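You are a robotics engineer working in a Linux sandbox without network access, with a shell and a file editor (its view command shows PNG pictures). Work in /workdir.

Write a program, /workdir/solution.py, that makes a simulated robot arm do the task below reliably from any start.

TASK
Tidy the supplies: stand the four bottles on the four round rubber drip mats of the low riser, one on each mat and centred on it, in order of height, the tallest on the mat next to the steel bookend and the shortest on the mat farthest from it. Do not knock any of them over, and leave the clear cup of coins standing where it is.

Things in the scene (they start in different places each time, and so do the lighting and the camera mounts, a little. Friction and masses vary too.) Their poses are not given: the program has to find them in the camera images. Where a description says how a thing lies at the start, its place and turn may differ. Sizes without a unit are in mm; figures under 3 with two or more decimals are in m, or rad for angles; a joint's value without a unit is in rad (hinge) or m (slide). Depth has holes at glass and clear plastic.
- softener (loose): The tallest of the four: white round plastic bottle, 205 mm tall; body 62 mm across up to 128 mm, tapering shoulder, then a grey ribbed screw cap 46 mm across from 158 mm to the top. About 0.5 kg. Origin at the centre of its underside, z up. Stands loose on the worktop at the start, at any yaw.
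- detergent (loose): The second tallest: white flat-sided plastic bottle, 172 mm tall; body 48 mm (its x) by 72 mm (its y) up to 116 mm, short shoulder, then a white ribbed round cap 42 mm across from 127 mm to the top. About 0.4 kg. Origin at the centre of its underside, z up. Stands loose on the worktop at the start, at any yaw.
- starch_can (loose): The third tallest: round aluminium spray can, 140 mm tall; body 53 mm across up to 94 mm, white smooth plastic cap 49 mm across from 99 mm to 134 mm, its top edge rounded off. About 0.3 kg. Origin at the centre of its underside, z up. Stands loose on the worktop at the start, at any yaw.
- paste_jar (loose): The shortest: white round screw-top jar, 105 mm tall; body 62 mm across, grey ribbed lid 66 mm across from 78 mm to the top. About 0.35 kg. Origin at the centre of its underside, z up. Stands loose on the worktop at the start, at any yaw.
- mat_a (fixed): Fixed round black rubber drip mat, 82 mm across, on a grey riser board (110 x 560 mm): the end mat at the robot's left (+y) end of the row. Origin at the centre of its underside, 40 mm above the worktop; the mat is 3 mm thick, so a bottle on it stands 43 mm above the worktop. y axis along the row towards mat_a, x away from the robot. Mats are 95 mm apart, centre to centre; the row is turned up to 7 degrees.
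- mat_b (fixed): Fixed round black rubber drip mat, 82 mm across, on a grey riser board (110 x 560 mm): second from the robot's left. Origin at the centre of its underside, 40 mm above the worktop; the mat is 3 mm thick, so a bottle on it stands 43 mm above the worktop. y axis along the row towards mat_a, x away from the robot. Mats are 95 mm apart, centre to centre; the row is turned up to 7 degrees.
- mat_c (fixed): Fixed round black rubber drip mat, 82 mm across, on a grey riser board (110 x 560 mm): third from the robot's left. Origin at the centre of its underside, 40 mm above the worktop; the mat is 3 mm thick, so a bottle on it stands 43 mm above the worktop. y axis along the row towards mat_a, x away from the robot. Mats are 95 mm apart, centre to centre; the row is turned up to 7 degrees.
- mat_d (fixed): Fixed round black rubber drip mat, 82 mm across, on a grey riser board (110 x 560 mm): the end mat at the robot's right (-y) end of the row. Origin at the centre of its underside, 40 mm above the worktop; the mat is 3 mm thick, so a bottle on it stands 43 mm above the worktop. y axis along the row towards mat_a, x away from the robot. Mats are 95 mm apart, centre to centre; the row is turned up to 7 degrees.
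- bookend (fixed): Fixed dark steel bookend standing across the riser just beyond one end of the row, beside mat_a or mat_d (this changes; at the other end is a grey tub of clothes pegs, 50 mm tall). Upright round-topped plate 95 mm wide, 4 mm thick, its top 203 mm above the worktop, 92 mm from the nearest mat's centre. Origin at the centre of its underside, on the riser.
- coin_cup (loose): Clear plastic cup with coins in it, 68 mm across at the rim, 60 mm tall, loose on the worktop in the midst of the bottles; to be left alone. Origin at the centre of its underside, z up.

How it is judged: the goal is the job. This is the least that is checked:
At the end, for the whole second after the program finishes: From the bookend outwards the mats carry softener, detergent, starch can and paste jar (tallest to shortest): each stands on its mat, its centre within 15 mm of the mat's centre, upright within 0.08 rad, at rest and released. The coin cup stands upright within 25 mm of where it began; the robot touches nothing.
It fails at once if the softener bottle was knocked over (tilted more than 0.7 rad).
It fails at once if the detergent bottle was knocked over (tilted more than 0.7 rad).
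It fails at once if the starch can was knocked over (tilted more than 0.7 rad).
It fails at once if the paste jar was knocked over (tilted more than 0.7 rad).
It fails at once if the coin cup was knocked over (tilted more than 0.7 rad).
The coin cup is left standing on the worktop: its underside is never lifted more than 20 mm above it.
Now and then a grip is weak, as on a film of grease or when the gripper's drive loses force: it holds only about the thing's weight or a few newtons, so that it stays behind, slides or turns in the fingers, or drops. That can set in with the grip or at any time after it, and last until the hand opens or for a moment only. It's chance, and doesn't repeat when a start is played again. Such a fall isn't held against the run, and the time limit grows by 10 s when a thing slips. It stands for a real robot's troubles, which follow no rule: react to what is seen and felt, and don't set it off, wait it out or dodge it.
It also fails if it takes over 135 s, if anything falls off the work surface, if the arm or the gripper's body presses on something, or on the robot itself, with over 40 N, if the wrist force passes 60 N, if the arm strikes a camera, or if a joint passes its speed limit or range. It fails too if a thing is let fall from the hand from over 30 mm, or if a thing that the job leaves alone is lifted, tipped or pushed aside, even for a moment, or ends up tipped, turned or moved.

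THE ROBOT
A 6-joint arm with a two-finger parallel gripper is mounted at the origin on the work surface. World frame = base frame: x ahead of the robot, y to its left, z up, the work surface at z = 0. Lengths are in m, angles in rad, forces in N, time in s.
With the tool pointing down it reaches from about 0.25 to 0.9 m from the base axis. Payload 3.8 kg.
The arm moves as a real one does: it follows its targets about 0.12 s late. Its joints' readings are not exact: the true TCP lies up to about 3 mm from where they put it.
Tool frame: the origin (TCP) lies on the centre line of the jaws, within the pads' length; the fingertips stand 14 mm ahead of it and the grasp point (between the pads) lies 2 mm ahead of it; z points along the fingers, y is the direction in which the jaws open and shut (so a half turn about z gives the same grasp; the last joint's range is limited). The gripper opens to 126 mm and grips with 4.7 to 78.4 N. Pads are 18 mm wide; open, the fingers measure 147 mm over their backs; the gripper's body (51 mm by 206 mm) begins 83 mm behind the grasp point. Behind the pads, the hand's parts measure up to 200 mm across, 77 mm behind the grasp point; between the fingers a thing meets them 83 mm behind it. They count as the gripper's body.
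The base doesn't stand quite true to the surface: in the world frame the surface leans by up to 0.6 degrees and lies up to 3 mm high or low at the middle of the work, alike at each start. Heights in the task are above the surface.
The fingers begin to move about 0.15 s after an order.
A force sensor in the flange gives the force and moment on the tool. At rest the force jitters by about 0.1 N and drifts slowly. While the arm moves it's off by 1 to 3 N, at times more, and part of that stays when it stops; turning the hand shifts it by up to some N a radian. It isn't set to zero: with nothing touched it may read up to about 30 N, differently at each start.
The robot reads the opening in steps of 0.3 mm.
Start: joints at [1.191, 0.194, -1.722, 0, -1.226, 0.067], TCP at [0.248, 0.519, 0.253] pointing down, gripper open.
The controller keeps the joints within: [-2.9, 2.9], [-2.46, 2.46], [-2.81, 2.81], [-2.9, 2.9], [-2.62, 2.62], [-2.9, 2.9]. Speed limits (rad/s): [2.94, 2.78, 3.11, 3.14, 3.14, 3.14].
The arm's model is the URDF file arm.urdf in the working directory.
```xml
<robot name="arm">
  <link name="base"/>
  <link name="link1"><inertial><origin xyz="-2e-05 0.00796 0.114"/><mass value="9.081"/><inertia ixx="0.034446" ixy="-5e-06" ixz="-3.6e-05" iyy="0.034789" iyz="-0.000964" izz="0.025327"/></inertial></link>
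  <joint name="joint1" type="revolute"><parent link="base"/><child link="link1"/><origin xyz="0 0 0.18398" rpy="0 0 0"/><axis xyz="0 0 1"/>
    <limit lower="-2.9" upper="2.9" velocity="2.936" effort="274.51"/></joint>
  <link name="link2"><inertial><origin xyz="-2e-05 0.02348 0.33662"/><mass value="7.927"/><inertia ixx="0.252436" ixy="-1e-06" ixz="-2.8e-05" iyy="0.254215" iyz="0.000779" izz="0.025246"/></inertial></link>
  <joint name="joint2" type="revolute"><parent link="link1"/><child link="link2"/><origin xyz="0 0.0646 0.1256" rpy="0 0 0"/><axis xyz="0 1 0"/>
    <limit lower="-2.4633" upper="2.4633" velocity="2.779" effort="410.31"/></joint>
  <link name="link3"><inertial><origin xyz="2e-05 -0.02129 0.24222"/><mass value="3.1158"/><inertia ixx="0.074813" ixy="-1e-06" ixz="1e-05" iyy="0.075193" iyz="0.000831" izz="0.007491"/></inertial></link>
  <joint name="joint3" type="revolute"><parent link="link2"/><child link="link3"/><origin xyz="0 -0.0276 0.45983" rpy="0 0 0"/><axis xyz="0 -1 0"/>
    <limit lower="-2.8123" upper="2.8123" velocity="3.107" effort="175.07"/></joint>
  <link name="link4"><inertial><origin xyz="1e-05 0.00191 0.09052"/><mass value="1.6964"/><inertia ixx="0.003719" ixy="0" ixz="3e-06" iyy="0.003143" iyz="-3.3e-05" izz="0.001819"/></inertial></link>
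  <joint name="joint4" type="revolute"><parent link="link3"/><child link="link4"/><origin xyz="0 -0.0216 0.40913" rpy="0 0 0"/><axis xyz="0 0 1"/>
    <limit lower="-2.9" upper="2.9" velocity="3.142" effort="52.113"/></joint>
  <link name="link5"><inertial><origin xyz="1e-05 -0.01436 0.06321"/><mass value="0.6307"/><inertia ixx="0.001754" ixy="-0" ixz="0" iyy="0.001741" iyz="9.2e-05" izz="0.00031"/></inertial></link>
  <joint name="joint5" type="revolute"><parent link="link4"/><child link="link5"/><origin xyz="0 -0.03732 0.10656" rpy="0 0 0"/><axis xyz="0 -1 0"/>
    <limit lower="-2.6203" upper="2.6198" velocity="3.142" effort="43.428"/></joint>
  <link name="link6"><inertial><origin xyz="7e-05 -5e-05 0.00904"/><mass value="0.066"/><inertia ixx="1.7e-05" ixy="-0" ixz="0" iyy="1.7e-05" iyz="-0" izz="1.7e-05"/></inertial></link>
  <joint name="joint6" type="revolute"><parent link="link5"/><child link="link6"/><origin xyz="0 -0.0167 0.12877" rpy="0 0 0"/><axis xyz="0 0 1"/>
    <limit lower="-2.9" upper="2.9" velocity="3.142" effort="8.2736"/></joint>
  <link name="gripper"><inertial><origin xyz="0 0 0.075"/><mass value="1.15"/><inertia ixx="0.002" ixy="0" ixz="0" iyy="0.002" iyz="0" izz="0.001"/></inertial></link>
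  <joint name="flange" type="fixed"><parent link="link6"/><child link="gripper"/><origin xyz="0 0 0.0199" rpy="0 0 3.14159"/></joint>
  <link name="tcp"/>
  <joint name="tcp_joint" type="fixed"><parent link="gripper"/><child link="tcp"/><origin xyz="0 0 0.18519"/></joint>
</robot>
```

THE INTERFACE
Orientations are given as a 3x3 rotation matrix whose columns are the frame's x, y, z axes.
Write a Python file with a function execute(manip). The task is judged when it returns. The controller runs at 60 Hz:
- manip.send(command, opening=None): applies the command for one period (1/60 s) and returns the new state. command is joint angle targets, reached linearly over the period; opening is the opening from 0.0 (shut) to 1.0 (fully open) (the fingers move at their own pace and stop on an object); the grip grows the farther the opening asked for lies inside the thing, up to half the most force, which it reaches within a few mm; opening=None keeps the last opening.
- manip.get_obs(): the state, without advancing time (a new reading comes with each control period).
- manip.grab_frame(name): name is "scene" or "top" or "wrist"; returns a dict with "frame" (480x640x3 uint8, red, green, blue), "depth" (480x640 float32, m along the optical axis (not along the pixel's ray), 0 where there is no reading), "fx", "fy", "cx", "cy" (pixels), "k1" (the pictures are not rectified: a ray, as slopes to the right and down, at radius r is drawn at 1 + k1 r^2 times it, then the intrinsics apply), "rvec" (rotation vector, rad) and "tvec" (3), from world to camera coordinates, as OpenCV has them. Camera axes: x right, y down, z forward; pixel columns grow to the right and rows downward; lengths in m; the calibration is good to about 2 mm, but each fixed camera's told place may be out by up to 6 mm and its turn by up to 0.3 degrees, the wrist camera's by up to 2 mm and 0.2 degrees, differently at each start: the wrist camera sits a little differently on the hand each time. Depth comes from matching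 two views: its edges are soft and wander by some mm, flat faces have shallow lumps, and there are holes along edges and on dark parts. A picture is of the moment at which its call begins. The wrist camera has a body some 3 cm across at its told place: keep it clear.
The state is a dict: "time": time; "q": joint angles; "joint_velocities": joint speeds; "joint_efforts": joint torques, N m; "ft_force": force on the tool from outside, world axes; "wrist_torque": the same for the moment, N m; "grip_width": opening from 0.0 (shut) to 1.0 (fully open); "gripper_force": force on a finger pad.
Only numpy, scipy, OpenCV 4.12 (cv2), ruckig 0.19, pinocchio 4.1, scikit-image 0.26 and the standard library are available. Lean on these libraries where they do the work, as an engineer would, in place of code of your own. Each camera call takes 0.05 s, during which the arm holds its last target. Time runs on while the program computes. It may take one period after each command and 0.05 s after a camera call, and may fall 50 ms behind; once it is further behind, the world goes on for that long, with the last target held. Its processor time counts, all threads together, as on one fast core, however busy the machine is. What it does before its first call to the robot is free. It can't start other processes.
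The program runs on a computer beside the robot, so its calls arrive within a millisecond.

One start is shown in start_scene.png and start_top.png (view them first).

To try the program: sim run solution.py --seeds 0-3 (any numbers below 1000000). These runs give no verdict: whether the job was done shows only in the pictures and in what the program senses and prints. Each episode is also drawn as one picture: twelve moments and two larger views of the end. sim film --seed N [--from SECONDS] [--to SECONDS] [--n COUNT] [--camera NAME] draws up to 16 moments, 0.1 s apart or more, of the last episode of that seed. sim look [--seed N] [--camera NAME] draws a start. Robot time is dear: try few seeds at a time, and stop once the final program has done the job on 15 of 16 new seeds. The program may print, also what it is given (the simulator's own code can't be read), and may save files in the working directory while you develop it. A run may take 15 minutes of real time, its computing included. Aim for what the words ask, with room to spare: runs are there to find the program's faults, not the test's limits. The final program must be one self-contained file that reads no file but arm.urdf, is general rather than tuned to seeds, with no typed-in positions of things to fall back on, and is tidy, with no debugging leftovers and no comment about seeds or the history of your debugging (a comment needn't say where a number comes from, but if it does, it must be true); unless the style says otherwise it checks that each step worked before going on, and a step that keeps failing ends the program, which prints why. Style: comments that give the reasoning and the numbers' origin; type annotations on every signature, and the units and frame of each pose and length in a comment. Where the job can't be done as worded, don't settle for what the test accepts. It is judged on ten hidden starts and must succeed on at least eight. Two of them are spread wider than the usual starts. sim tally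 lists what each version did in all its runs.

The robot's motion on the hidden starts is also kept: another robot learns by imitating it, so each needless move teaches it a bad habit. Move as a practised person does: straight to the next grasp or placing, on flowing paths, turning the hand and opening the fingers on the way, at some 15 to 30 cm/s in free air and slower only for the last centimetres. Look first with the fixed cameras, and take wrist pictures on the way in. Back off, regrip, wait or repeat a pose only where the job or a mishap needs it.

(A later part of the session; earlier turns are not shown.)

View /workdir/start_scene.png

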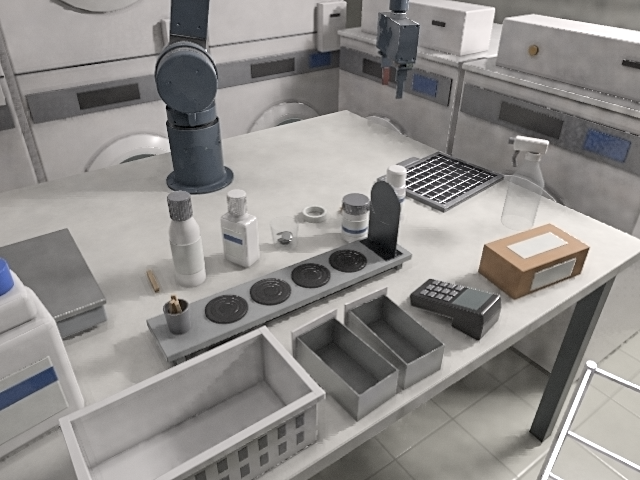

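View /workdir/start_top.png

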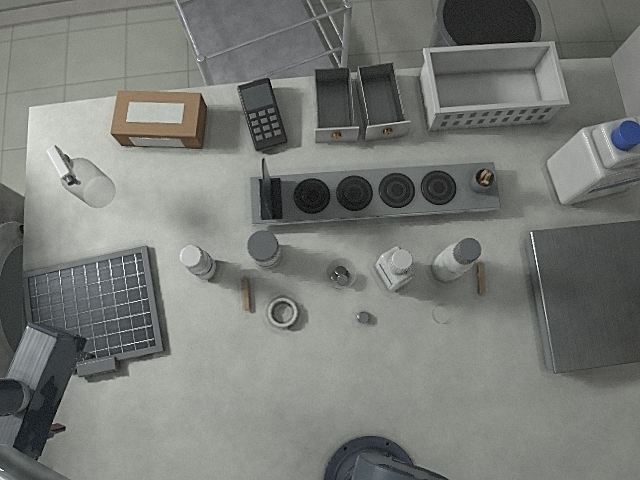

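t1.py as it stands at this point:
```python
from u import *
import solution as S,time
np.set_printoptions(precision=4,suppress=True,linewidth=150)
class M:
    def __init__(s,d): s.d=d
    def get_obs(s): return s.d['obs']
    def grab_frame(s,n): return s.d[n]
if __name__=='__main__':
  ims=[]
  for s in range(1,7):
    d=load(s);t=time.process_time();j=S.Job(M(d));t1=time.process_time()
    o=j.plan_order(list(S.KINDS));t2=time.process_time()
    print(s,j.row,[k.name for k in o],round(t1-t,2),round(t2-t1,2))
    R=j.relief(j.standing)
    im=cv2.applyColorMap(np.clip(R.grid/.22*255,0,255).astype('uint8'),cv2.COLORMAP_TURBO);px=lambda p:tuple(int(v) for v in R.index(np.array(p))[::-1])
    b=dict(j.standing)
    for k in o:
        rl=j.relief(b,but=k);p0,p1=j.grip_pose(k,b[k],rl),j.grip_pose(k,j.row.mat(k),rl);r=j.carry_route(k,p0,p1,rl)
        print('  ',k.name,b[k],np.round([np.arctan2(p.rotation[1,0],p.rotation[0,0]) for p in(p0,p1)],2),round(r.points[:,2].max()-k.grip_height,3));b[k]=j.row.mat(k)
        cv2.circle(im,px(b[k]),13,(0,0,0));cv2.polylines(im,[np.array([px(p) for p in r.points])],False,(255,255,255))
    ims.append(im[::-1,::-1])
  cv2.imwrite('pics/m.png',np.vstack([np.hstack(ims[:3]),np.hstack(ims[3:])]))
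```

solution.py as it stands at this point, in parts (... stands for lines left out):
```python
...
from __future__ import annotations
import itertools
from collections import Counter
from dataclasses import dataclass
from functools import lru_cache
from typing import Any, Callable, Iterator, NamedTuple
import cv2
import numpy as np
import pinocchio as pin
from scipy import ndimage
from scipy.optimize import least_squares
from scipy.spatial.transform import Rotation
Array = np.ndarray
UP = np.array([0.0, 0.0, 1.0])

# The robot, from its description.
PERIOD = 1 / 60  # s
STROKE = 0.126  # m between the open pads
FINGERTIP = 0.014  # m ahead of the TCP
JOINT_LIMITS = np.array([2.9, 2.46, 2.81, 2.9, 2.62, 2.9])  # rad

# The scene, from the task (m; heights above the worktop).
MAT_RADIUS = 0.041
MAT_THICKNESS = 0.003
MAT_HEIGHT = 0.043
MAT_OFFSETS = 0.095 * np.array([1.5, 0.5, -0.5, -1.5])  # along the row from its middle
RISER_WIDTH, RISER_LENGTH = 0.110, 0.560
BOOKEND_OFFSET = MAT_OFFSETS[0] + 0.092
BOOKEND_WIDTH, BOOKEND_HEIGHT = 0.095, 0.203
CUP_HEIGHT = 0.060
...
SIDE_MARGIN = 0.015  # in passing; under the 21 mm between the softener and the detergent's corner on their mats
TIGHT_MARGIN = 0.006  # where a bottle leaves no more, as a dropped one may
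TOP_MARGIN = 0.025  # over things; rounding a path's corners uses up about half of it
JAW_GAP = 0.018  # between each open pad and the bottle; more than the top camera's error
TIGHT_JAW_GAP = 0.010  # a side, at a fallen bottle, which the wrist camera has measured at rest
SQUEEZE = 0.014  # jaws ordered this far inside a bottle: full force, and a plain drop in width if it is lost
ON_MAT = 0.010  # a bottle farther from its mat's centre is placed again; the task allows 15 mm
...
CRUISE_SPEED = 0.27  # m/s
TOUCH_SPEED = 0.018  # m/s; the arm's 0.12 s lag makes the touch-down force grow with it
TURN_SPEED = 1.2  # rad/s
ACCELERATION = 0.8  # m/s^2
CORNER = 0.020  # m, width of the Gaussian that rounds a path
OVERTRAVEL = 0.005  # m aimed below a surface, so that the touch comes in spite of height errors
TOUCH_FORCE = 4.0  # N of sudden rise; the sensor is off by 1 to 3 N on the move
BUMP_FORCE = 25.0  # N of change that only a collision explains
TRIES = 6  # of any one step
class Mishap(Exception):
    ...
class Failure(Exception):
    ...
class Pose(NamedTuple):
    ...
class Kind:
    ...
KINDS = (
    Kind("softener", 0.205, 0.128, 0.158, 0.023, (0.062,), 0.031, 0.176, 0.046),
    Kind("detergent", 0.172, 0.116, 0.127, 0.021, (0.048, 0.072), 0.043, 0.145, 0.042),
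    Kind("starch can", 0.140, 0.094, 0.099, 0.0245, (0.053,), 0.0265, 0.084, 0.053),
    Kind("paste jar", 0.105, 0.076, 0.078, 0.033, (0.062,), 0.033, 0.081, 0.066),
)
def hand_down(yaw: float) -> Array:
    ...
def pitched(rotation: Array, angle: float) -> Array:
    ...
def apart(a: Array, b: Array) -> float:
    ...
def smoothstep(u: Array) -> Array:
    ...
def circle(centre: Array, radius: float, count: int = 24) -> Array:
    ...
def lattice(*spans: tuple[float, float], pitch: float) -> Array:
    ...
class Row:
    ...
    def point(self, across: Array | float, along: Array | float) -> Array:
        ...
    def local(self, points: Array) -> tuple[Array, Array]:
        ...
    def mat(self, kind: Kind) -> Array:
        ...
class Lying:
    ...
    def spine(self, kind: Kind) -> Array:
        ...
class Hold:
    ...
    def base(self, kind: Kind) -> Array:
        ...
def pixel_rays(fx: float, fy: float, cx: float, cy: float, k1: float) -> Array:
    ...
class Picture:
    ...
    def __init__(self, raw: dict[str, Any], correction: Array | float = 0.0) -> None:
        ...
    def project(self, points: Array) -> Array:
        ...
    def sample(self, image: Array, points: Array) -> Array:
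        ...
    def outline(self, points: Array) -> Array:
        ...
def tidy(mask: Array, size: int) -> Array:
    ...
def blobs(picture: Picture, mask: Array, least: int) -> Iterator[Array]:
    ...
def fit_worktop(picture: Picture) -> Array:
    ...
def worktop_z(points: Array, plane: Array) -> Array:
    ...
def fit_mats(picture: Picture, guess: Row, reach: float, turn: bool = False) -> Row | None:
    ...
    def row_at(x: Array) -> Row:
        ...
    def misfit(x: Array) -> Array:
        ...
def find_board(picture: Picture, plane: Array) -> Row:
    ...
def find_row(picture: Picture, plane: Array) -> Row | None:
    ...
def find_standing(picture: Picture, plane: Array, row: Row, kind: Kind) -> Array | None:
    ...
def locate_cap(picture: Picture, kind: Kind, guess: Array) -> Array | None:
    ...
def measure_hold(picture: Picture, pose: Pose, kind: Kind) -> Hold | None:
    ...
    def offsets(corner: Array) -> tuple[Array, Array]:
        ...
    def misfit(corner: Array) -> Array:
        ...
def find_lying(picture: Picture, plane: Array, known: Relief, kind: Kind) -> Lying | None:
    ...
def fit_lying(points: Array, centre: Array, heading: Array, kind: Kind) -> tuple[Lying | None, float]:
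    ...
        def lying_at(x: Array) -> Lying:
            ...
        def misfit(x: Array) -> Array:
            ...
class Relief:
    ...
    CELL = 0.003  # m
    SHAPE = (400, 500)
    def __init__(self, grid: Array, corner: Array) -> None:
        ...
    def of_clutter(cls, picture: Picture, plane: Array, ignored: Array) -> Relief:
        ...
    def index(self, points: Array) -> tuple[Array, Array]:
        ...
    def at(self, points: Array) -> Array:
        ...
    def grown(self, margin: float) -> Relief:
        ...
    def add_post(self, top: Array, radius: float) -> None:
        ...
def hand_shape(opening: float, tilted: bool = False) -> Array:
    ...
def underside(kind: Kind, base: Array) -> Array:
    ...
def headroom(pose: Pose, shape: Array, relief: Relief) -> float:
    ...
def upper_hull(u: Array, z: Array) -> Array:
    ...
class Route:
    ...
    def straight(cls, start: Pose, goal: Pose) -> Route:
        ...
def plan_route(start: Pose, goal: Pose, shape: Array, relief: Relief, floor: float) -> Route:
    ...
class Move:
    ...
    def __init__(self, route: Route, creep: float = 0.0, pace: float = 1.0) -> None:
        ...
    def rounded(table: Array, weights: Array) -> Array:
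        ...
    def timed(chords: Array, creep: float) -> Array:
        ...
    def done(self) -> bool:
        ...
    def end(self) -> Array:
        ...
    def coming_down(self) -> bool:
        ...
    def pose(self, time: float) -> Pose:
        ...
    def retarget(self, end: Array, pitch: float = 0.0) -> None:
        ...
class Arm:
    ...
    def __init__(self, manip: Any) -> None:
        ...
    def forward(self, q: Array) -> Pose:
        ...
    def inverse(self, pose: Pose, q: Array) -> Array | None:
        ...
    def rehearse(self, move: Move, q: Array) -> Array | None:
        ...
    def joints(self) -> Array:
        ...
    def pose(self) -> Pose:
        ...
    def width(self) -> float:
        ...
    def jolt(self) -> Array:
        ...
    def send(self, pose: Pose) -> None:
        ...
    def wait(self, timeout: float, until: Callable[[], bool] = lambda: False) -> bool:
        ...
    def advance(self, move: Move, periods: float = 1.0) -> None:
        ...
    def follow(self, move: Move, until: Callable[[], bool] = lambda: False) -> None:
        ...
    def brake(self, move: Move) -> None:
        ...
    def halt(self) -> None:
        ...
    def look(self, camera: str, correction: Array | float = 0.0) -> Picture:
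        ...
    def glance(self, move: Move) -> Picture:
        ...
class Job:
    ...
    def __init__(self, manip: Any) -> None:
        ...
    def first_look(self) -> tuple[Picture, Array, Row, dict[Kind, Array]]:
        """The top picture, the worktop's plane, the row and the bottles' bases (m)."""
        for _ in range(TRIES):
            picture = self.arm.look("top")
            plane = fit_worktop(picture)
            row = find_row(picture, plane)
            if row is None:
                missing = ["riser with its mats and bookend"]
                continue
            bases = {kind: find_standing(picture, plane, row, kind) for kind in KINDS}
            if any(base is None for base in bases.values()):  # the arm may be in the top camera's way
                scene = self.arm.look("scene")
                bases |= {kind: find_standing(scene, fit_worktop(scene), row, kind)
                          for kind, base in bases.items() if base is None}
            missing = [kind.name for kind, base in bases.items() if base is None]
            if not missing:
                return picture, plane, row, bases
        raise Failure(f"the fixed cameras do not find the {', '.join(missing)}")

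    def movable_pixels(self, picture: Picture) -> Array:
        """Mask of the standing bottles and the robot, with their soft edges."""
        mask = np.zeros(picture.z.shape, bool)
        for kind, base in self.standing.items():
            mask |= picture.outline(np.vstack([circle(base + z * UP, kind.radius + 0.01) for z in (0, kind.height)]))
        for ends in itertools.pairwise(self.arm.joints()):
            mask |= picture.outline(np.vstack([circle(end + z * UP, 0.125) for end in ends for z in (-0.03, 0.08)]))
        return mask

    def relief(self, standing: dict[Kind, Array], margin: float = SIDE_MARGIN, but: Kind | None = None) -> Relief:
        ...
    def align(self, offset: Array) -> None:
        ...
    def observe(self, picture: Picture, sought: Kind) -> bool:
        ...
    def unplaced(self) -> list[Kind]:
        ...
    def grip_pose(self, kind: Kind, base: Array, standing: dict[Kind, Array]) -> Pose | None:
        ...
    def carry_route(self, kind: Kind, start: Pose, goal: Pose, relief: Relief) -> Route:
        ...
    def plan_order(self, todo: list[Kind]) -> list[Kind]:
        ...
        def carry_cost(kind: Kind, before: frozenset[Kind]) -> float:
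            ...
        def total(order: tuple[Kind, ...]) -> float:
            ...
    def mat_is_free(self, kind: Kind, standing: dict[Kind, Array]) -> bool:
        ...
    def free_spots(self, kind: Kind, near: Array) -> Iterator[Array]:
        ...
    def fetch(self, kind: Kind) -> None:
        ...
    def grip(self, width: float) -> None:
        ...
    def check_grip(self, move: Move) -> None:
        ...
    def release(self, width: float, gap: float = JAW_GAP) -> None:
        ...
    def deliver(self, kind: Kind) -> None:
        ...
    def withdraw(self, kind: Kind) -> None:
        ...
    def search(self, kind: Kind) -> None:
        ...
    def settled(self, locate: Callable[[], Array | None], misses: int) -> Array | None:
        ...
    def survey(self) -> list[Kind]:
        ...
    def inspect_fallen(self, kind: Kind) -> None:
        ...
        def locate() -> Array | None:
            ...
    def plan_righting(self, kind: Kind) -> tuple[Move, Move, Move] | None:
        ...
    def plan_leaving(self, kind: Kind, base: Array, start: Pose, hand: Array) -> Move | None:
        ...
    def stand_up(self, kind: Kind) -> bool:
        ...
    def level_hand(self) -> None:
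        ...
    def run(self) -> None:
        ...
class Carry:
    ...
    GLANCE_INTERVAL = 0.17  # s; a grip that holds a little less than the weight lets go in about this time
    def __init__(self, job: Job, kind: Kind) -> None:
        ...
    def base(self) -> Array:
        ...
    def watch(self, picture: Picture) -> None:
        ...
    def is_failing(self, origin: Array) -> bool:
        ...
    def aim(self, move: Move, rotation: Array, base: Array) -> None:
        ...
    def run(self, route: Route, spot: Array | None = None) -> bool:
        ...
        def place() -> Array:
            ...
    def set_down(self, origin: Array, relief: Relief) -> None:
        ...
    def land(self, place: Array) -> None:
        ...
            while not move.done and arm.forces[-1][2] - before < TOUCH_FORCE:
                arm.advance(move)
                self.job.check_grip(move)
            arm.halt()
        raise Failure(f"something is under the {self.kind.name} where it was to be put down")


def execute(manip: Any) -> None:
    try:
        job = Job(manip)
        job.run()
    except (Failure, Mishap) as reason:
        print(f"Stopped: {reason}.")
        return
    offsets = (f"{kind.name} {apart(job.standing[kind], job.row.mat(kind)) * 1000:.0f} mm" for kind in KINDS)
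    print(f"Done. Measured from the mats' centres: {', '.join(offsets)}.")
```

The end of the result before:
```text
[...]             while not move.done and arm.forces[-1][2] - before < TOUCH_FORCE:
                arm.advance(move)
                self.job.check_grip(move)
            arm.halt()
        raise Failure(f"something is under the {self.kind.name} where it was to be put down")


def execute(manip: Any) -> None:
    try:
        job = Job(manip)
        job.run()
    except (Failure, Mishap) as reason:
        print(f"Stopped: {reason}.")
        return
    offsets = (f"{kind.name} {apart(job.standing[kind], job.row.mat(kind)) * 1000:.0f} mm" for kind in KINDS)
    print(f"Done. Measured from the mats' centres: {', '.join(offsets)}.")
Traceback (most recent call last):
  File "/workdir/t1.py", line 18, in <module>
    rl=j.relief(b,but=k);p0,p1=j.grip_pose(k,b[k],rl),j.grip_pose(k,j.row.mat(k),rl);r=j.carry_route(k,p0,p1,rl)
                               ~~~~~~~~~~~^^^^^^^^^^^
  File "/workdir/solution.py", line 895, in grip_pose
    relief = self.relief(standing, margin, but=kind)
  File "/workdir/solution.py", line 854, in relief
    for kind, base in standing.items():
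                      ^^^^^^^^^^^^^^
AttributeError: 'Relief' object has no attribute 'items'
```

```bash
cd /workdir; cat > ed8.py <<'E'
s=open('solution.py').read()
def rep(a,b):
    global s
    assert s.count(a)==1,a
    s=s.replace(a,b)
rep('''                scene = self.arm.look("scene")
                bases |= {kind: find_standing(scene, fit_worktop(scene), row, kind)
                          for kind, base in bases.items() if base is None}
''','''                bases |= self.look_from_the_side(row, bases)
''')
rep('''    def movable_pixels''','''    def look_from_the_side(self, row: Row, bases: dict[Kind, Array | None]) -> dict[Kind, Array]:
        """The bases (m) that the top camera missed, from the scene camera, tied in by the bottles both see."""
        picture = self.arm.look("scene")
        plane = fit_worktop(picture)
        found = {kind: base for kind in KINDS if (base := find_standing(picture, plane, row, kind)) is not None}
        offsets = [bases[kind] - base for kind, base in found.items() if bases[kind] is not None]
        offset = np.median(offsets, 0) if offsets else 0.0
        return {kind: base + offset for kind, base in found.items() if bases[kind] is None}

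    def movable_pixels''')
open('solution.py','w').write(s)
E
python3 ed8.py; sed -i 's/b\[k\],rl)/b[k],b)/; s/j.row.mat(k),rl)/j.row.mat(k),b)/' t1.py; OMP_NUM_THREADS=1 python3 t1.py | grep Row; wc solution.py; awk 'length>120{print FILENAME": "FNR}' solution.py; grep -n '^def \|^class \|^    def ' solution.py | awk -F'[ (]+' '{print $1,$2,$3}' | tr '\n' ';'; sed -n '/^class Job/,/^class Carry/p' solution.py
```

```text
1 Row(centre=array([0.6123, 0.1211, 0.0444]), angle=np.float64(0.1090224951293401), bookend_side=-1) ['detergent', 'starch can', 'softener', 'paste jar'] 0.38 0.18
2 Row(centre=array([ 0.6195, -0.0845,  0.0498]), angle=np.float64(-0.09688228403094142), bookend_side=1) ['softener', 'starch can', 'paste jar', 'detergent'] 0.34 0.18
3 Row(centre=array([ 0.659 , -0.0774,  0.0475]), angle=np.float64(0.02384111655960155), bookend_side=1) ['softener', 'starch can', 'detergent', 'paste jar'] 0.35 0.25
4 Row(centre=array([ 0.5865, -0.1015,  0.0434]), angle=np.float64(-0.10431627717511528), bookend_side=-1) ['paste jar', 'starch can', 'detergent', 'softener'] 0.36 0.19
5 Row(centre=array([ 0.6521, -0.011 ,  0.0456]), angle=np.float64(-0.05355826784935983), bookend_side=1) ['starch can', 'detergent', 'paste jar', 'softener'] 0.31 0.21
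6 Row(centre=array([0.6463, 0.0038, 0.0483]), angle=np.float64(-0.02270454314644737), bookend_side=1) ['detergent', 'paste jar', 'starch can', 'softener'] 0.32 0.18
 1350  8897 71077 solution.py
67:class Mishap Exception):;71:class Failure Exception):;75:class Pose NamedTuple):;81:class Kind: ;106:def hand_down yaw:;112:def pitched rotation:;117:def apart a:;122:def smoothstep u:;127:def circle centre:;133:def lattice *spans:;140:class Row: ;146: def point;151: def local;157: def mat;163:class Lying: ;170: def spine;176:class Hold: ;181: def base;188:def pixel_rays fx:;198:class Picture: ;201: def __init__;213: def project;222: def sample;227: def outline;234:def tidy mask:;240:def blobs picture:;249:def fit_worktop picture:;261:def worktop_z points:;266:def fit_mats picture:;290: def row_at;293: def misfit;305:def find_board picture:;323:def find_row picture:;344:def find_standing picture:;362:def locate_cap picture:;395:def measure_hold picture:;403: def offsets;408: def misfit;431:def find_lying picture:;449:def fit_lying points:;480:class Relief: ;485: def __init__;490: def of_clutter;504: def index;508: def at;511: def grown;516: def add_post;528:def hand_shape opening:;538:def underside kind:;543:def headroom pose:;549:def upper_hull u:;561:class Route: ;570: def straight;574:def plan_route start:;605:class Move: ;608: def __init__;624: def rounded;634: def timed;652: def done;656: def end;661: def coming_down;666: def pose;670: def retarget;684:class Arm: ;687: def __init__;699: def forward;704: def inverse;716: def rehearse;725: def joints;731: def pose;736: def width;741: def jolt;745: def send;753: def wait;761: def advance;765: def follow;774: def brake;780: def halt;785: def look;788: def glance;802:class Job: ;805: def __init__;822: def first_look;839: def look_from_the_side;848: def movable_pixels;857: def relief;870: def align;877: def observe;888: def unplaced;894: def grip_pose;910: def carry_route;916: def plan_order;934: def mat_is_free;941: def free_spots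;954: def fetch;984: def grip;992: def check_grip;998: def release;1005: def deliver;1024: def withdraw;1034: def search;1057: def settled;1069: def survey;1084: def inspect_fallen;1108: def plan_righting;1147: def plan_leaving;1157: def stand_up;1189: def level_hand;1200: def run;1230:class Carry: ;1234: def __init__;1243: def base;1248: def watch;1257: def is_failing;1262: def aim;1267: def run;1304: def set_down;1323: def land;1342:def execute manip:;class Job:
    """What is known of the scene, and the steps that tidy it."""

    def __init__(self, manip: Any) -> None:
        self.arm = Arm(manip)
        self.home = self.arm.target  # the start pose leaves the top camera a free view
        self.correction = np.zeros(3)  # m, from the top camera's idea of a place to the wrist camera's
        self.aligned = False
        picture, self.plane, self.row, self.standing = self.first_look()
        self.fallen: dict[Kind, Lying] = {}
        clutter = Relief.of_clutter(picture, self.plane, self.movable_pixels(picture))
        # The bookend is too thin to show well from above, so it is drawn in from its description.
        for across in np.linspace(-BOOKEND_WIDTH / 2, BOOKEND_WIDTH / 2, 20):
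            foot = self.row.point(across, self.row.bookend_side * BOOKEND_OFFSET)
            clutter.add_post(foot + (BOOKEND_HEIGHT - MAT_HEIGHT) * UP, 0.004)
        self.clutter = {margin: clutter.grown(margin) for margin in (SIDE_MARGIN, TIGHT_MARGIN)}
        self.arm.look("wrist")  # prepares that camera's rays now, which would hold up a move

    # Looking.

    def first_look(self) -> tuple[Picture, Array, Row, dict[Kind, Array]]:
        """The top picture, the worktop's plane, the row and the bottles' bases (m)."""
        for _ in range(TRIES):
            picture = self.arm.look("top")
            plane = fit_worktop(picture)
            row = find_row(picture, plane)
            if row is None:
                missing = ["riser with its mats and bookend"]
                continue
            bases = {kind: find_standing(picture, plane, row, kind) for kind in KINDS}
            if any(base is None for base in bases.values()):  # the arm may be in the top camera's way
                bases |= self.look_from_the_side(row, bases)
            missing = [kind.name for kind, base in bases.items() if base is None]
            if not missing:
                return picture, plane, row, bases
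        raise Failure(f"the fixed cameras do not find the {', '.join(missing)}")

    def look_from_the_side(self, row: Row, bases: dict[Kind, Array | None]) -> dict[Kind, Array]:
        """The bases (m) that the top camera missed, from the scene camera, tied in by the bottles both see."""
        picture = self.arm.look("scene")
        plane = fit_worktop(picture)
        found = {kind: base for kind in KINDS if (base := find_standing(picture, plane, row, kind)) is not None}
        offsets = [bases[kind] - base for kind, base in found.items() if bases[kind] is not None]
        offset = np.median(offsets, 0) if offsets else 0.0
        return {kind: base + offset for kind, base in found.items() if bases[kind] is None}

    def movable_pixels(self, picture: Picture) -> Array:
        """Mask of the standing bottles and the robot, with their soft edges."""
        mask = np.zeros(picture.z.shape, bool)
        for kind, base in self.standing.items():
            mask |= picture.outline(np.vstack([circle(base + z * UP, kind.radius + 0.01) for z in (0, kind.height)]))
        for ends in itertools.pairwise(self.arm.joints()):
            mask |= picture.outline(np.vstack([circle(end + z * UP, 0.125) for end in ends for z in (-0.03, 0.08)]))
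        return mask

    def relief(self, standing: dict[Kind, Array], margin: float = SIDE_MARGIN, but: Kind | None = None) -> Relief:
        """The clutter and all bottles except `but`, each wider by `margin` (m)."""
        clutter = self.clutter[margin]
        relief = Relief(clutter.grid + np.float32(self.correction[2]), clutter.corner + self.correction[:2])
        for kind, base in standing.items():
            if kind != but:
                relief.add_post(base + kind.height * UP, kind.radius + margin)
        for kind, lying in self.fallen.items():
            if kind != but:
                for point in lying.spine(kind):
                    relief.add_post(point + kind.radius * UP, lying.width / 2 + margin)
        return relief

    def align(self, offset: Array) -> None:
        """Move all that the top camera found by `offset` (m): its error is much the same over the whole scene."""
        self.correction, self.aligned = offset, True
        self.standing = {kind: base + offset for kind, base in self.standing.items()}
        self.row.centre = self.row.centre + offset
        self.plane = self.plane + offset[2] * UP

    def observe(self, picture: Picture, sought: Kind) -> bool:
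        """Update the standing bottles and the row from a wrist picture; says whether `sought` was seen."""
        found = {kind: locate_cap(picture, kind, base) for kind, base in self.standing.items()}
        if found[sought] is None:
            return False
        if not self.aligned:
            self.align(found[sought] - self.standing[sought])
        self.standing |= {kind: base for kind, base in found.items() if base is not None}
        self.row = fit_mats(picture, self.row, 0.009) or self.row
        return True

    def unplaced(self) -> list[Kind]:
        return [kind for kind in KINDS
                if kind not in self.standing or np.linalg.norm(self.standing[kind] - self.row.mat(kind)) > ON_MAT]

    # Planning.

    def grip_pose(self, kind: Kind, base: Array, standing: dict[Kind, Array]) -> Pose | None:
        """The pose for holding the bottle at `base` (m) among the others, with room to open the fingers.

        Every grip is on a round part, so any yaw will do. The jaws across the row fit between the bottles on the
        mats; the same yaw, or the nearest that is free, spares the hand from turning.
        """
        shape = hand_shape(kind.grip_width + 2 * JAW_GAP)
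        for margin in (SIDE_MARGIN, TIGHT_MARGIN):
            relief = self.relief(standing, margin, but=kind)
            for yaw in self.row.angle + np.pi / 2 + np.radians(sorted(range(-170, 91, 10), key=abs)):
                pose = Pose(base + kind.grip_height * UP, hand_down(yaw))
                in_range = abs(np.arctan2(base[1], base[0]) - yaw) < JOINT_LIMITS[5] - 0.2
                if in_range and headroom(pose, shape, relief) > 0.01:
                    return pose
        return None

    def carry_route(self, kind: Kind, start: Pose, goal: Pose, relief: Relief) -> Route:
        """A route with the bottle in hand, higher than the coin cup throughout, as the cameras barely see that."""
        shape = np.vstack([hand_shape(kind.grip_width), underside(kind, kind.grip_height * UP)])
        floor = worktop_z(goal.position, self.plane) + CUP_HEIGHT + TOP_MARGIN + kind.grip_height
        return plan_route(start, goal, shape, relief, floor)

    def plan_order(self, todo: list[Kind]) -> list[Kind]:
        """The order with the least travel, counting the ways round and over the other bottles."""
        @lru_cache
        def carry_cost(kind: Kind, before: frozenset[Kind]) -> float:
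            standing = self.standing | {k: self.row.mat(k) for k in before}
            start, goal = (self.grip_pose(kind, base, standing) for base in (standing[kind], self.row.mat(kind)))
            if start is None or goal is None or not self.mat_is_free(kind, standing):
                return 100.0  # worse than any order that works
            route = self.carry_route(kind, start, goal, self.relief(standing, but=kind))
            return route.cost + route.points[:, 2].max() - kind.grip_height

        def total(order: tuple[Kind, ...]) -> float:
            starts = [self.arm.target.position] + [self.row.mat(kind) for kind in order]
            return sum(apart(starts[i], self.standing[kind]) + carry_cost(kind, frozenset(order[:i]))
                       for i, kind in enumerate(order))

        return list(min(itertools.permutations(todo), key=total))

    def mat_is_free(self, kind: Kind, standing: dict[Kind, Array]) -> bool:
        """Whether the other bottles, at these bases (m), leave room for this one on its mat."""
        mat = self.row.mat(kind)
        taken = [(base, other.radius) for other, base in standing.items() if other != kind]
        taken += [(point, lying.width / 2) for other, lying in self.fallen.items() for point in lying.spine(other)]
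        return all(apart(point, mat) > kind.radius + radius + 0.005 for point, radius in taken)

    def free_spots(self, kind: Kind, near: Array) -> Iterator[Array]:
        """Bases (m) on bare worktop on the robot's side of the riser, the nearest to `near` first."""
        relief = self.relief(self.standing, but=kind)
        offsets = lattice((-0.24, 0.24), (-0.24, 0.24), (0.0, 0.0), pitch=0.015)
        spots = near + offsets[np.argsort(np.hypot(offsets[:, 0], offsets[:, 1]))]
        spots[:, 2] = worktop_z(spots, self.plane)
        reach = np.hypot(spots[:, 0], spots[:, 1])
        for spot in spots[(reach > 0.33) & (reach < 0.68) & (self.row.local(spots)[0] < 0)]:
            if relief.at(underside(kind, spot)).max() < spot[2] + 0.006:
                yield spot

    # Taking and placing.

    def fetch(self, kind: Kind) -> None:
        """Go to the standing bottle, sight it on the way in and grip it."""
        arm, base = self.arm, self.standing[kind]
        goal = self.grip_pose(kind, base, self.standing)
        if goal is None:
            raise Failure(f"there is no room for the hand at the {kind.name}")
        opening = kind.grip_width + 2 * JAW_GAP
        cap_level = base[2] + kind.height + FINGERTIP  # the TCP's z when the fingertips pass the cap's top
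        if apart(arm.target.position, base) < 0.012 and arm.target.position[2] < cap_level + 0.03:
            # Just let go of, and measured then: the fingers need only go down it again.
            arm.follow(Move(Route.straight(arm.target, Pose(goal.position, arm.target.rotation))))
        else:
            start = arm.target
            move = Move(plan_route(start, goal, hand_shape(max(opening, arm.opening)), self.relief(self.standing),
                                   cap_level + 0.045))
            arm.follow(move, lambda: apart(arm.target.position, start.position) > 0.03
                       or apart(arm.target.position, base) < 0.03)
            arm.opening = opening  # now that the fingers are off the last bottle
            # From farther off, the hand's body may hide most of the cap.
            arm.follow(move, lambda: apart(arm.pose.position, base) < 0.045 and arm.target.position[2] > cap_level)
            while not self.observe(arm.glance(move), kind):
                if move.done or arm.target.position[2] < cap_level + 0.02:
                    arm.brake(move)
                    raise Mishap("it is not where it was last seen")
                for _ in range(2):
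                    arm.advance(move)
            move.retarget(self.standing[kind] + kind.grip_height * UP)
            arm.follow(move)
        self.grip(kind.grip_width)

    def grip(self, width: float) -> None:
        """Close on a thing of the given width (m)."""
        arm = self.arm
        arm.opening = width - SQUEEZE
        arm.wait(0.9, lambda: arm.state["gripper_force"] > 25)
        if abs(arm.width - width) > 0.008:
            raise Mishap(f"the jaws closed to {arm.width * 1000:.0f} mm instead of {width * 1000:.0f} mm")

    def check_grip(self, move: Move) -> None:
        """Stop if the jaws have closed to their order, which they can do only when empty."""
        if self.arm.width < self.arm.opening + 0.003:
            self.arm.brake(move)
            raise Mishap("it slipped out of the fingers")

    def release(self, width: float, gap: float = JAW_GAP) -> None:
        """Open from a thing of the given width (m) to `gap` (m) a side; returns once the pads are clear of it."""
        arm = self.arm
        arm.opening = width + 2 * gap
        if not arm.wait(1.0, lambda: arm.width > width + 0.012):
            raise Failure("the gripper does not open")

    def deliver(self, kind: Kind) -> None:
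        """Carry the gripped bottle to its mat, or to the nearest safe place if it slides, and let go of it."""
        arm, origin = self.arm, self.standing[kind]
        relief = self.relief(self.standing, but=kind)
        goal = self.grip_pose(kind, self.row.mat(kind), self.standing)
        if goal is None or not self.mat_is_free(kind, self.standing):
            self.release(kind.grip_width)
            raise Failure(f"there is no room for the {kind.name} on its mat")
        carry = Carry(self, kind)
        route = self.carry_route(kind, arm.target, goal, relief)
        if not carry.run(route):
            print(f"The {kind.name} slides in the fingers; setting it down to grip it again.")
            carry.set_down(origin, relief)
        self.release(kind.grip_width)
        hold = measure_hold(arm.look("wrist"), arm.pose, kind)
        if hold is None or abs(hold.tilt - carry.hold.tilt) > 0.1:
            raise Mishap("it does not stand where it was let go")
        self.standing[kind] = arm.pose.position + arm.pose.rotation @ hold.top - kind.height * UP

    def withdraw(self, kind: Kind) -> None:
        """Lift the fingers clear of the last bottle and see that it stands."""
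        arm = self.arm
        above = np.array([*arm.target.position[:2], self.standing[kind][2] + kind.height + FINGERTIP + 0.05])
        arm.follow(Move(Route.straight(arm.target, Pose(above, arm.target.rotation))))
        if not self.observe(arm.look("wrist"), kind):
            raise Mishap("it is not seen on its mat")

    # Mending.

    def search(self, kind: Kind) -> None:
        """Find the bottle again: under the hand if it still stands there, else all four from the top camera."""
        arm = self.arm
        self.standing.pop(kind, None)
        self.fallen.pop(kind, None)
        if arm.opening < kind.grip_width + 2 * JAW_GAP:
            self.release(kind.grip_width)
        # High enough for the fingertips to clear the tallest bottle standing on the riser.
        safe = self.row.centre[2] + KINDS[0].height + FINGERTIP + TOP_MARGIN
        above = np.array([*arm.target.position[:2], max(safe, arm.target.position[2] + 0.01)])
        arm.follow(Move(Route.straight(arm.target, Pose(above, arm.target.rotation))))
        base = self.settled(lambda: find_standing(arm.look("wrist"), self.plane, self.row, kind), misses=2)
        if base is not None:
            self.standing[kind] = base
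            return
        arm.follow(Move(plan_route(arm.target, self.home, hand_shape(STROKE), self.relief(self.standing), safe)))
        for _ in range(TRIES):
            arm.wait(0.3)
            missing = self.survey()
            if not missing:
                return
        raise Failure(f"the {', '.join(kind.name for kind in missing)} cannot be found")

    def settled(self, locate: Callable[[], Array | None], misses: int) -> Array | None:
        """A position (m) once two looks running agree on it, since a dropped bottle rocks or rolls for a while."""
        before = None
        for _ in range(20):
            now = locate()
            misses -= now is None
            if misses == 0 or (now is not None and before is not None and apart(now, before) < 0.002):
                return now
            before = now
            self.arm.wait(0.2)
        return None

    def survey(self) -> list[Kind]:
        """Place all bottles anew from the top camera; gives those that are not found."""
        picture = self.arm.look("top", self.correction)
        before, self.standing, self.fallen = self.standing, {}, {}
        for kind in KINDS:
            base = find_standing(picture, self.plane, self.row, kind)
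            if base is not None:
                # The wrist camera's earlier figure is the better one for a bottle that has not moved.
                self.standing[kind] = before[kind] if kind in before and apart(base, before[kind]) < 0.008 else base
        for kind in set(KINDS) - set(self.standing):
            lying = find_lying(picture, self.plane, self.relief(self.standing, TIGHT_MARGIN), kind)
            if lying is not None:
                self.fallen[kind] = lying
        return [kind for kind in KINDS if kind not in self.standing and kind not in self.fallen]

    def inspect_fallen(self, kind: Kind) -> None:
        """Look closely at a fallen bottle: only the wrist camera can tell the ends of the can or the jar apart."""
        arm, lying = self.arm, self.fallen[kind]
        rotation = hand_down(self.row.angle + np.pi / 2)
        # The camera is 69 mm off the tool's axis, and from 0.29 m it sees a bottle's whole length past the hand.
        position = lying.base + lying.axis * kind.height / 2 - 0.04 * rotation[:, 0]
        position[2] = worktop_z(position, self.plane) + 0.29
        move = Move(plan_route(arm.target, Pose(position, rotation), hand_shape(STROKE), self.relief(self.standing),
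                               position[2]))
        arm.follow(move, lambda: arm.target.position[2] > position[2] - 0.01)
        arm.opening = STROKE  # takes the fingers out of the view
        arm.follow(move)
        known = self.relief(self.standing, TIGHT_MARGIN, but=kind)

        def locate() -> Array | None:
            found = find_lying(arm.look("wrist"), self.plane, known, kind)
            if found is None:
                return None
            self.fallen[kind] = found
            return found.base

        if self.settled(locate, misses=3) is None:
            raise Mishap("it is not seen lying still")

    def plan_righting(self, kind: Kind) -> tuple[Move, Move, Move] | None:
        """Moves to a fallen bottle, with it to a free spot upright, and away from it.

        Standing it up takes a quarter turn about the jaws. The hand shares that out: it grips leaning towards
        the cap, and ends leaning the other way.
        """
        arm, lying = self.arm, self.fallen[kind]
        tight, wide = (self.relief(self.standing, margin, but=kind) for margin in (TIGHT_MARGIN, SIDE_MARGIN))
        hand = hand_shape(lying.width + 2 * TIGHT_JAW_GAP, tilted=True)
        frame = np.c_[np.cross(lying.side, lying.axis), lying.side, lying.axis]  # the bottle's axes; x points down
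        heading = np.arctan2(lying.axis[1], lying.axis[0])
        spots = list(itertools.islice(self.free_spots(kind, lying.base + lying.axis * kind.height / 2), 0, 400, 20))
        heights = np.array([0.8, 0.6, 0.95, 0.35]) * kind.shoulder  # on the body, the middle of the bottle first
        leans = np.radians([45, 30, 15, 0])  # with more, the gripper's body would meet the cap
        for height, lean, flip in itertools.product(heights, leans, (0.0, np.pi)):
            in_bottle = pitched(hand_down(0.0), np.pi / 2 - lean) @ pin.exp3(flip * UP)  # the tool's axes
            # 4 mm above the bottle's axis, the pads still cover its widest part and the tips clear a clothes peg.
            base = np.array([0.004, 0.0, -height])  # from the TCP, in the bottle's axes
            grip = Pose(lying.base - frame @ base, frame @ in_bottle)
            if headroom(grip, hand, tight) < 0.003:
                continue
            reach = Move(plan_route(arm.target, grip, hand, self.relief(self.standing), 0.0), creep=0.004, pace=0.8)
            at_grip = arm.rehearse(reach, arm.command)
            if at_grip is None:
                continue
            bottle = np.vstack([underside(kind, base + z * UP) for z in np.linspace(0, kind.height, 6)])
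            loaded = np.vstack([hand, bottle @ in_bottle])
            for turn, spot in itertools.product(np.radians(sorted(range(-150, 151, 30), key=abs)), spots):
                yaw = pin.exp3((heading + turn) * UP)
                upright = Pose(spot - yaw @ base - OVERTRAVEL * UP, yaw @ in_bottle)
                if headroom(upright, hand, wide) < 0.003:
                    continue
                lift = Move(plan_route(grip, upright, loaded, wide, 0.0), creep=0.02, pace=0.8)
                at_spot = arm.rehearse(lift, at_grip)
                leave = self.plan_leaving(kind, spot, upright, hand) if at_spot is not None else None
                if leave is not None and arm.rehearse(leave, at_spot) is not None:
                    return reach, lift, leave
        return None

    def plan_leaving(self, kind: Kind, base: Array, start: Pose, hand: Array) -> Move | None:
        """Back off a righted bottle along the leaning fingers, and turn down to hover over it."""
        goal = self.grip_pose(kind, base, self.standing)
        if goal is None:
            return None
        hover = Pose(base + (kind.height + FINGERTIP + 0.07) * UP, goal.rotation)
        back = Pose(start.position - 0.08 * start.rotation[:, 2], start.rotation)
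        route = plan_route(back, hover, hand, self.relief(self.standing | {kind: base}), 0.0)
        return Move(Route(start, hover, np.vstack([start.position, route.points]), np.r_[0.0, route.turned]), pace=0.8)

    def stand_up(self, kind: Kind) -> bool:
        """Stand a fallen bottle on the worktop, to be fetched like any other; False if there is no room to."""
        arm = self.arm
        self.inspect_fallen(kind)
        moves = self.plan_righting(kind)
        if moves is None:
            return False
        reach, lift, leave = moves
        width = self.fallen[kind].width
        arm.opening = width + 2 * TIGHT_JAW_GAP
        try:
            arm.follow(reach)
            self.grip(width)
            while not lift.done:
                arm.advance(lift)
                self.check_grip(lift)
                if np.linalg.norm(arm.target.position - lift.end) < 0.04 and arm.jolt[2] > TOUCH_FORCE:
                    arm.halt()
                    break
        except Mishap:
            self.release(width, TIGHT_JAW_GAP)
            self.level_hand()
            raise
        self.release(width, TIGHT_JAW_GAP)
        leave.table[:, 2] += arm.target.position[2] - lift.end[2]  # it starts from where the touch came
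        arm.follow(leave)
        del self.fallen[kind]
        self.standing[kind] = np.array([*leave.end[:2], worktop_z(leave.end, self.plane)])
        if not self.observe(arm.look("wrist"), kind):
            raise Mishap("it did not stay standing")
        return True

    def level_hand(self) -> None:
        """Rise above the bottles and point the leaning hand down again."""
        arm = self.arm
        start = arm.target
        above = np.array([*start.position[:2], self.row.centre[2] + KINDS[0].height + 0.06])
        goal = Pose(above, hand_down(self.row.angle + np.pi / 2))
        move = Move(plan_route(start, goal, hand_shape(arm.opening, tilted=True), self.relief({}), above[2]), pace=0.6)
        if arm.rehearse(move, arm.command) is None:
            raise Failure("the hand cannot be turned back down")
        arm.follow(move)

    def run(self) -> None:
        order: list[Kind] = []
        tries: Counter[Kind] = Counter()
        hemmed_in: set[Kind] = set()  # fallen bottles that wait until the others are out of the way
        while todo := self.unplaced():
            upright = [kind for kind in todo if kind in self.standing]
            fallen = [kind for kind in self.fallen if kind not in hemmed_in or not upright]
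            order = [kind for kind in order if kind in upright]
            if not fallen and len(order) < len(upright):
                order = self.plan_order(upright)
            kind = (fallen or order)[0]
            tries[kind] += 1
            if tries[kind] > TRIES:
                raise Failure(f"the {kind.name} is still not on its mat after {TRIES} tries")
            try:
                if not fallen:
                    self.fetch(kind)
                    self.deliver(kind)
                    if not self.unplaced():
                        self.withdraw(kind)
                elif not self.stand_up(kind):
                    if not upright:
                        raise Failure(f"the {kind.name} has fallen where the hand cannot stand it up")
                    hemmed_in.add(kind)
            except Mishap as mishap:
                print(f"Trouble with the {kind.name} at {self.arm.state['time']:.1f} s: {mishap}.")
                self.search(kind)
                order = []


class Carry:
```

```bash
cd /workdir; cat > ed9.py <<'E'
s=open('solution.py').read()
def rep(a,b):
    global s
    assert s.count(a)==1,a
    s=s.replace(a,b)
rep('''    def grip(self, width: float) -> None:
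        """Close on a thing of the given width (m)."""
        arm = self.arm
        arm.opening = width - SQUEEZE
        arm.wait(0.9, lambda: arm.state["gripper_force"] > 25)
''','''    def grip(self, move: Move, width: float) -> None:
        """Finish the move and close on a thing of the given width (m)."""
        arm = self.arm
        arm.follow(move, lambda: move.clock > move.times[-1] - FINGER_DELAY)  # so they start as the hand arrives
        arm.opening = width - SQUEEZE
        arm.follow(move)
        arm.wait(0.9, lambda: arm.width < width + 0.001 and arm.state["gripper_force"] > 2)
''')
rep('''            arm.follow(Move(Route.straight(arm.target, Pose(goal.position, arm.target.rotation))))
        else:''','''            move = Move(Route.straight(arm.target, Pose(goal.position, arm.target.rotation)))
        else:''')
rep('''            arm.follow(move)
        self.grip(kind.grip_width)''','''        self.grip(move, kind.grip_width)''')
rep('''            arm.follow(reach)
            self.grip(width)''','''            self.grip(reach, width)''')
rep('''JOINT_LIMITS =''','''FINGER_DELAY = 0.15  # s from an order until the fingers move
JOINT_LIMITS =''')
rep("# so they start as the hand arrives","# the jaws start as the hand arrives")
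rep("the pads still cover its widest part and the tips clear a clothes peg.","the pads still cover its widest part and the tips have more room.")
rep('''    def run(self) -> None:
''','''    def run(self) -> None:
        """Work until every bottle is measured on its mat, dealing with fallen ones first."""
''')
rep("# prepares that camera's rays now, which would hold up a move","# works out that camera's rays now rather than in the middle of a move")
rep('''def execute(manip: Any) -> None:
''','''def execute(manip: Any) -> None:
    """Do the job, and print how it ended."""
''')
open('solution.py','w').write(s)
E
python3 ed9.py; awk 'length>120{print FILENAME": "FNR}' solution.py; sim run solution.py --seeds 100-107
```

```text
seed 100: ran (26.86 s, 1.14 s of it while the program computed)
  peaks (forces smoothed over 0.04 s; joint_speed as a share of its limit): {'wrist_N': 27.98, 'joint_speed': 0.27}
  printed:
    Done. Measured from the mats' centres: softener 1 mm, detergent 2 mm, starch can 0 mm, paste jar 3 mm.
seed 101: ran (26.09 s, 0.94 s of it while the program computed)
  peaks (forces smoothed over 0.04 s; joint_speed as a share of its limit): {'wrist_N': 24.6, 'joint_speed': 0.31}
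  printed:
    Done. Measured from the mats' centres: softener 2 mm, detergent 1 mm, starch can 1 mm, paste jar 1 mm.
seed 102: stopped at 22.06 s: the force at the wrist passed 60 N (22.06 s, 0.96 s of it while the program computed)
  peaks (forces smoothed over 0.04 s; joint_speed as a share of its limit): {'wrist_N': 60.62, 'joint_speed': 0.31}
  printed:
    The detergent slides in the fingers; setting it down to grip it again.
seed 103: ran (25.52 s, 1.25 s of it while the program computed)
  peaks (forces smoothed over 0.04 s; joint_speed as a share of its limit): {'wrist_N': 28.95, 'joint_speed': 0.34}
  printed:
    Done. Measured from the mats' centres: softener 2 mm, detergent 1 mm, starch can 1 mm, paste jar 1 mm.
seed 104: ran (27.89 s, 0.28 s of it while the program computed)
  peaks (forces smoothed over 0.04 s; joint_speed as a share of its limit): {'wrist_N': 22.57, 'joint_speed': 0.39}
  printed:
    Done. Measured from the mats' centres: softener 2 mm, detergent 1 mm, starch can 1 mm, paste jar 1 mm.
seed 105: ran (27.23 s, 0.2 s of it while the program computed)
  peaks (forces smoothed over 0.04 s; joint_speed as a share of its limit): {'wrist_N': 26.89, 'joint_speed': 0.32}
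  printed:
    Done. Measured from the mats' centres: softener 1 mm, detergent 1 mm, starch can 3 mm, paste jar 3 mm.
seed 106: ran (26.5 s, 1.1 s of it while the program computed)
  peaks (forces smoothed over 0.04 s; joint_speed as a share of its limit): {'wrist_N': 24.87, 'joint_speed': 0.32}
  printed:
    Done. Measured from the mats' centres: softener 1 mm, detergent 1 mm, starch can 1 mm, paste jar 1 mm.
seed 107: ran (26.3 s, 0.57 s of it while the program computed)
  peaks (forces smoothed over 0.04 s; joint_speed as a share of its limit): {'wrist_N': 23.76, 'joint_speed': 0.3}
  printed:
    Done. Measured from the mats' centres: softener 1 mm, detergent 0 mm, starch can 2 mm, paste jar 2 mm.
seed 100 drawn, picture: /workdir/pics/film_37_100.png
seed 101 drawn, picture: /workdir/pics/film_37_101.png
seed 102 drawn, picture: /workdir/pics/film_37_102.png
seed 103 drawn, picture: /workdir/pics/film_37_103.png
seed 104 drawn, picture: /workdir/pics/film_37_104.png
seed 105 drawn, picture: /workdir/pics/film_37_105.png
seed 106 drawn, picture: /workdir/pics/film_37_106.png
seed 107 drawn, picture: /workdir/pics/film_37_107.png
8 run
```

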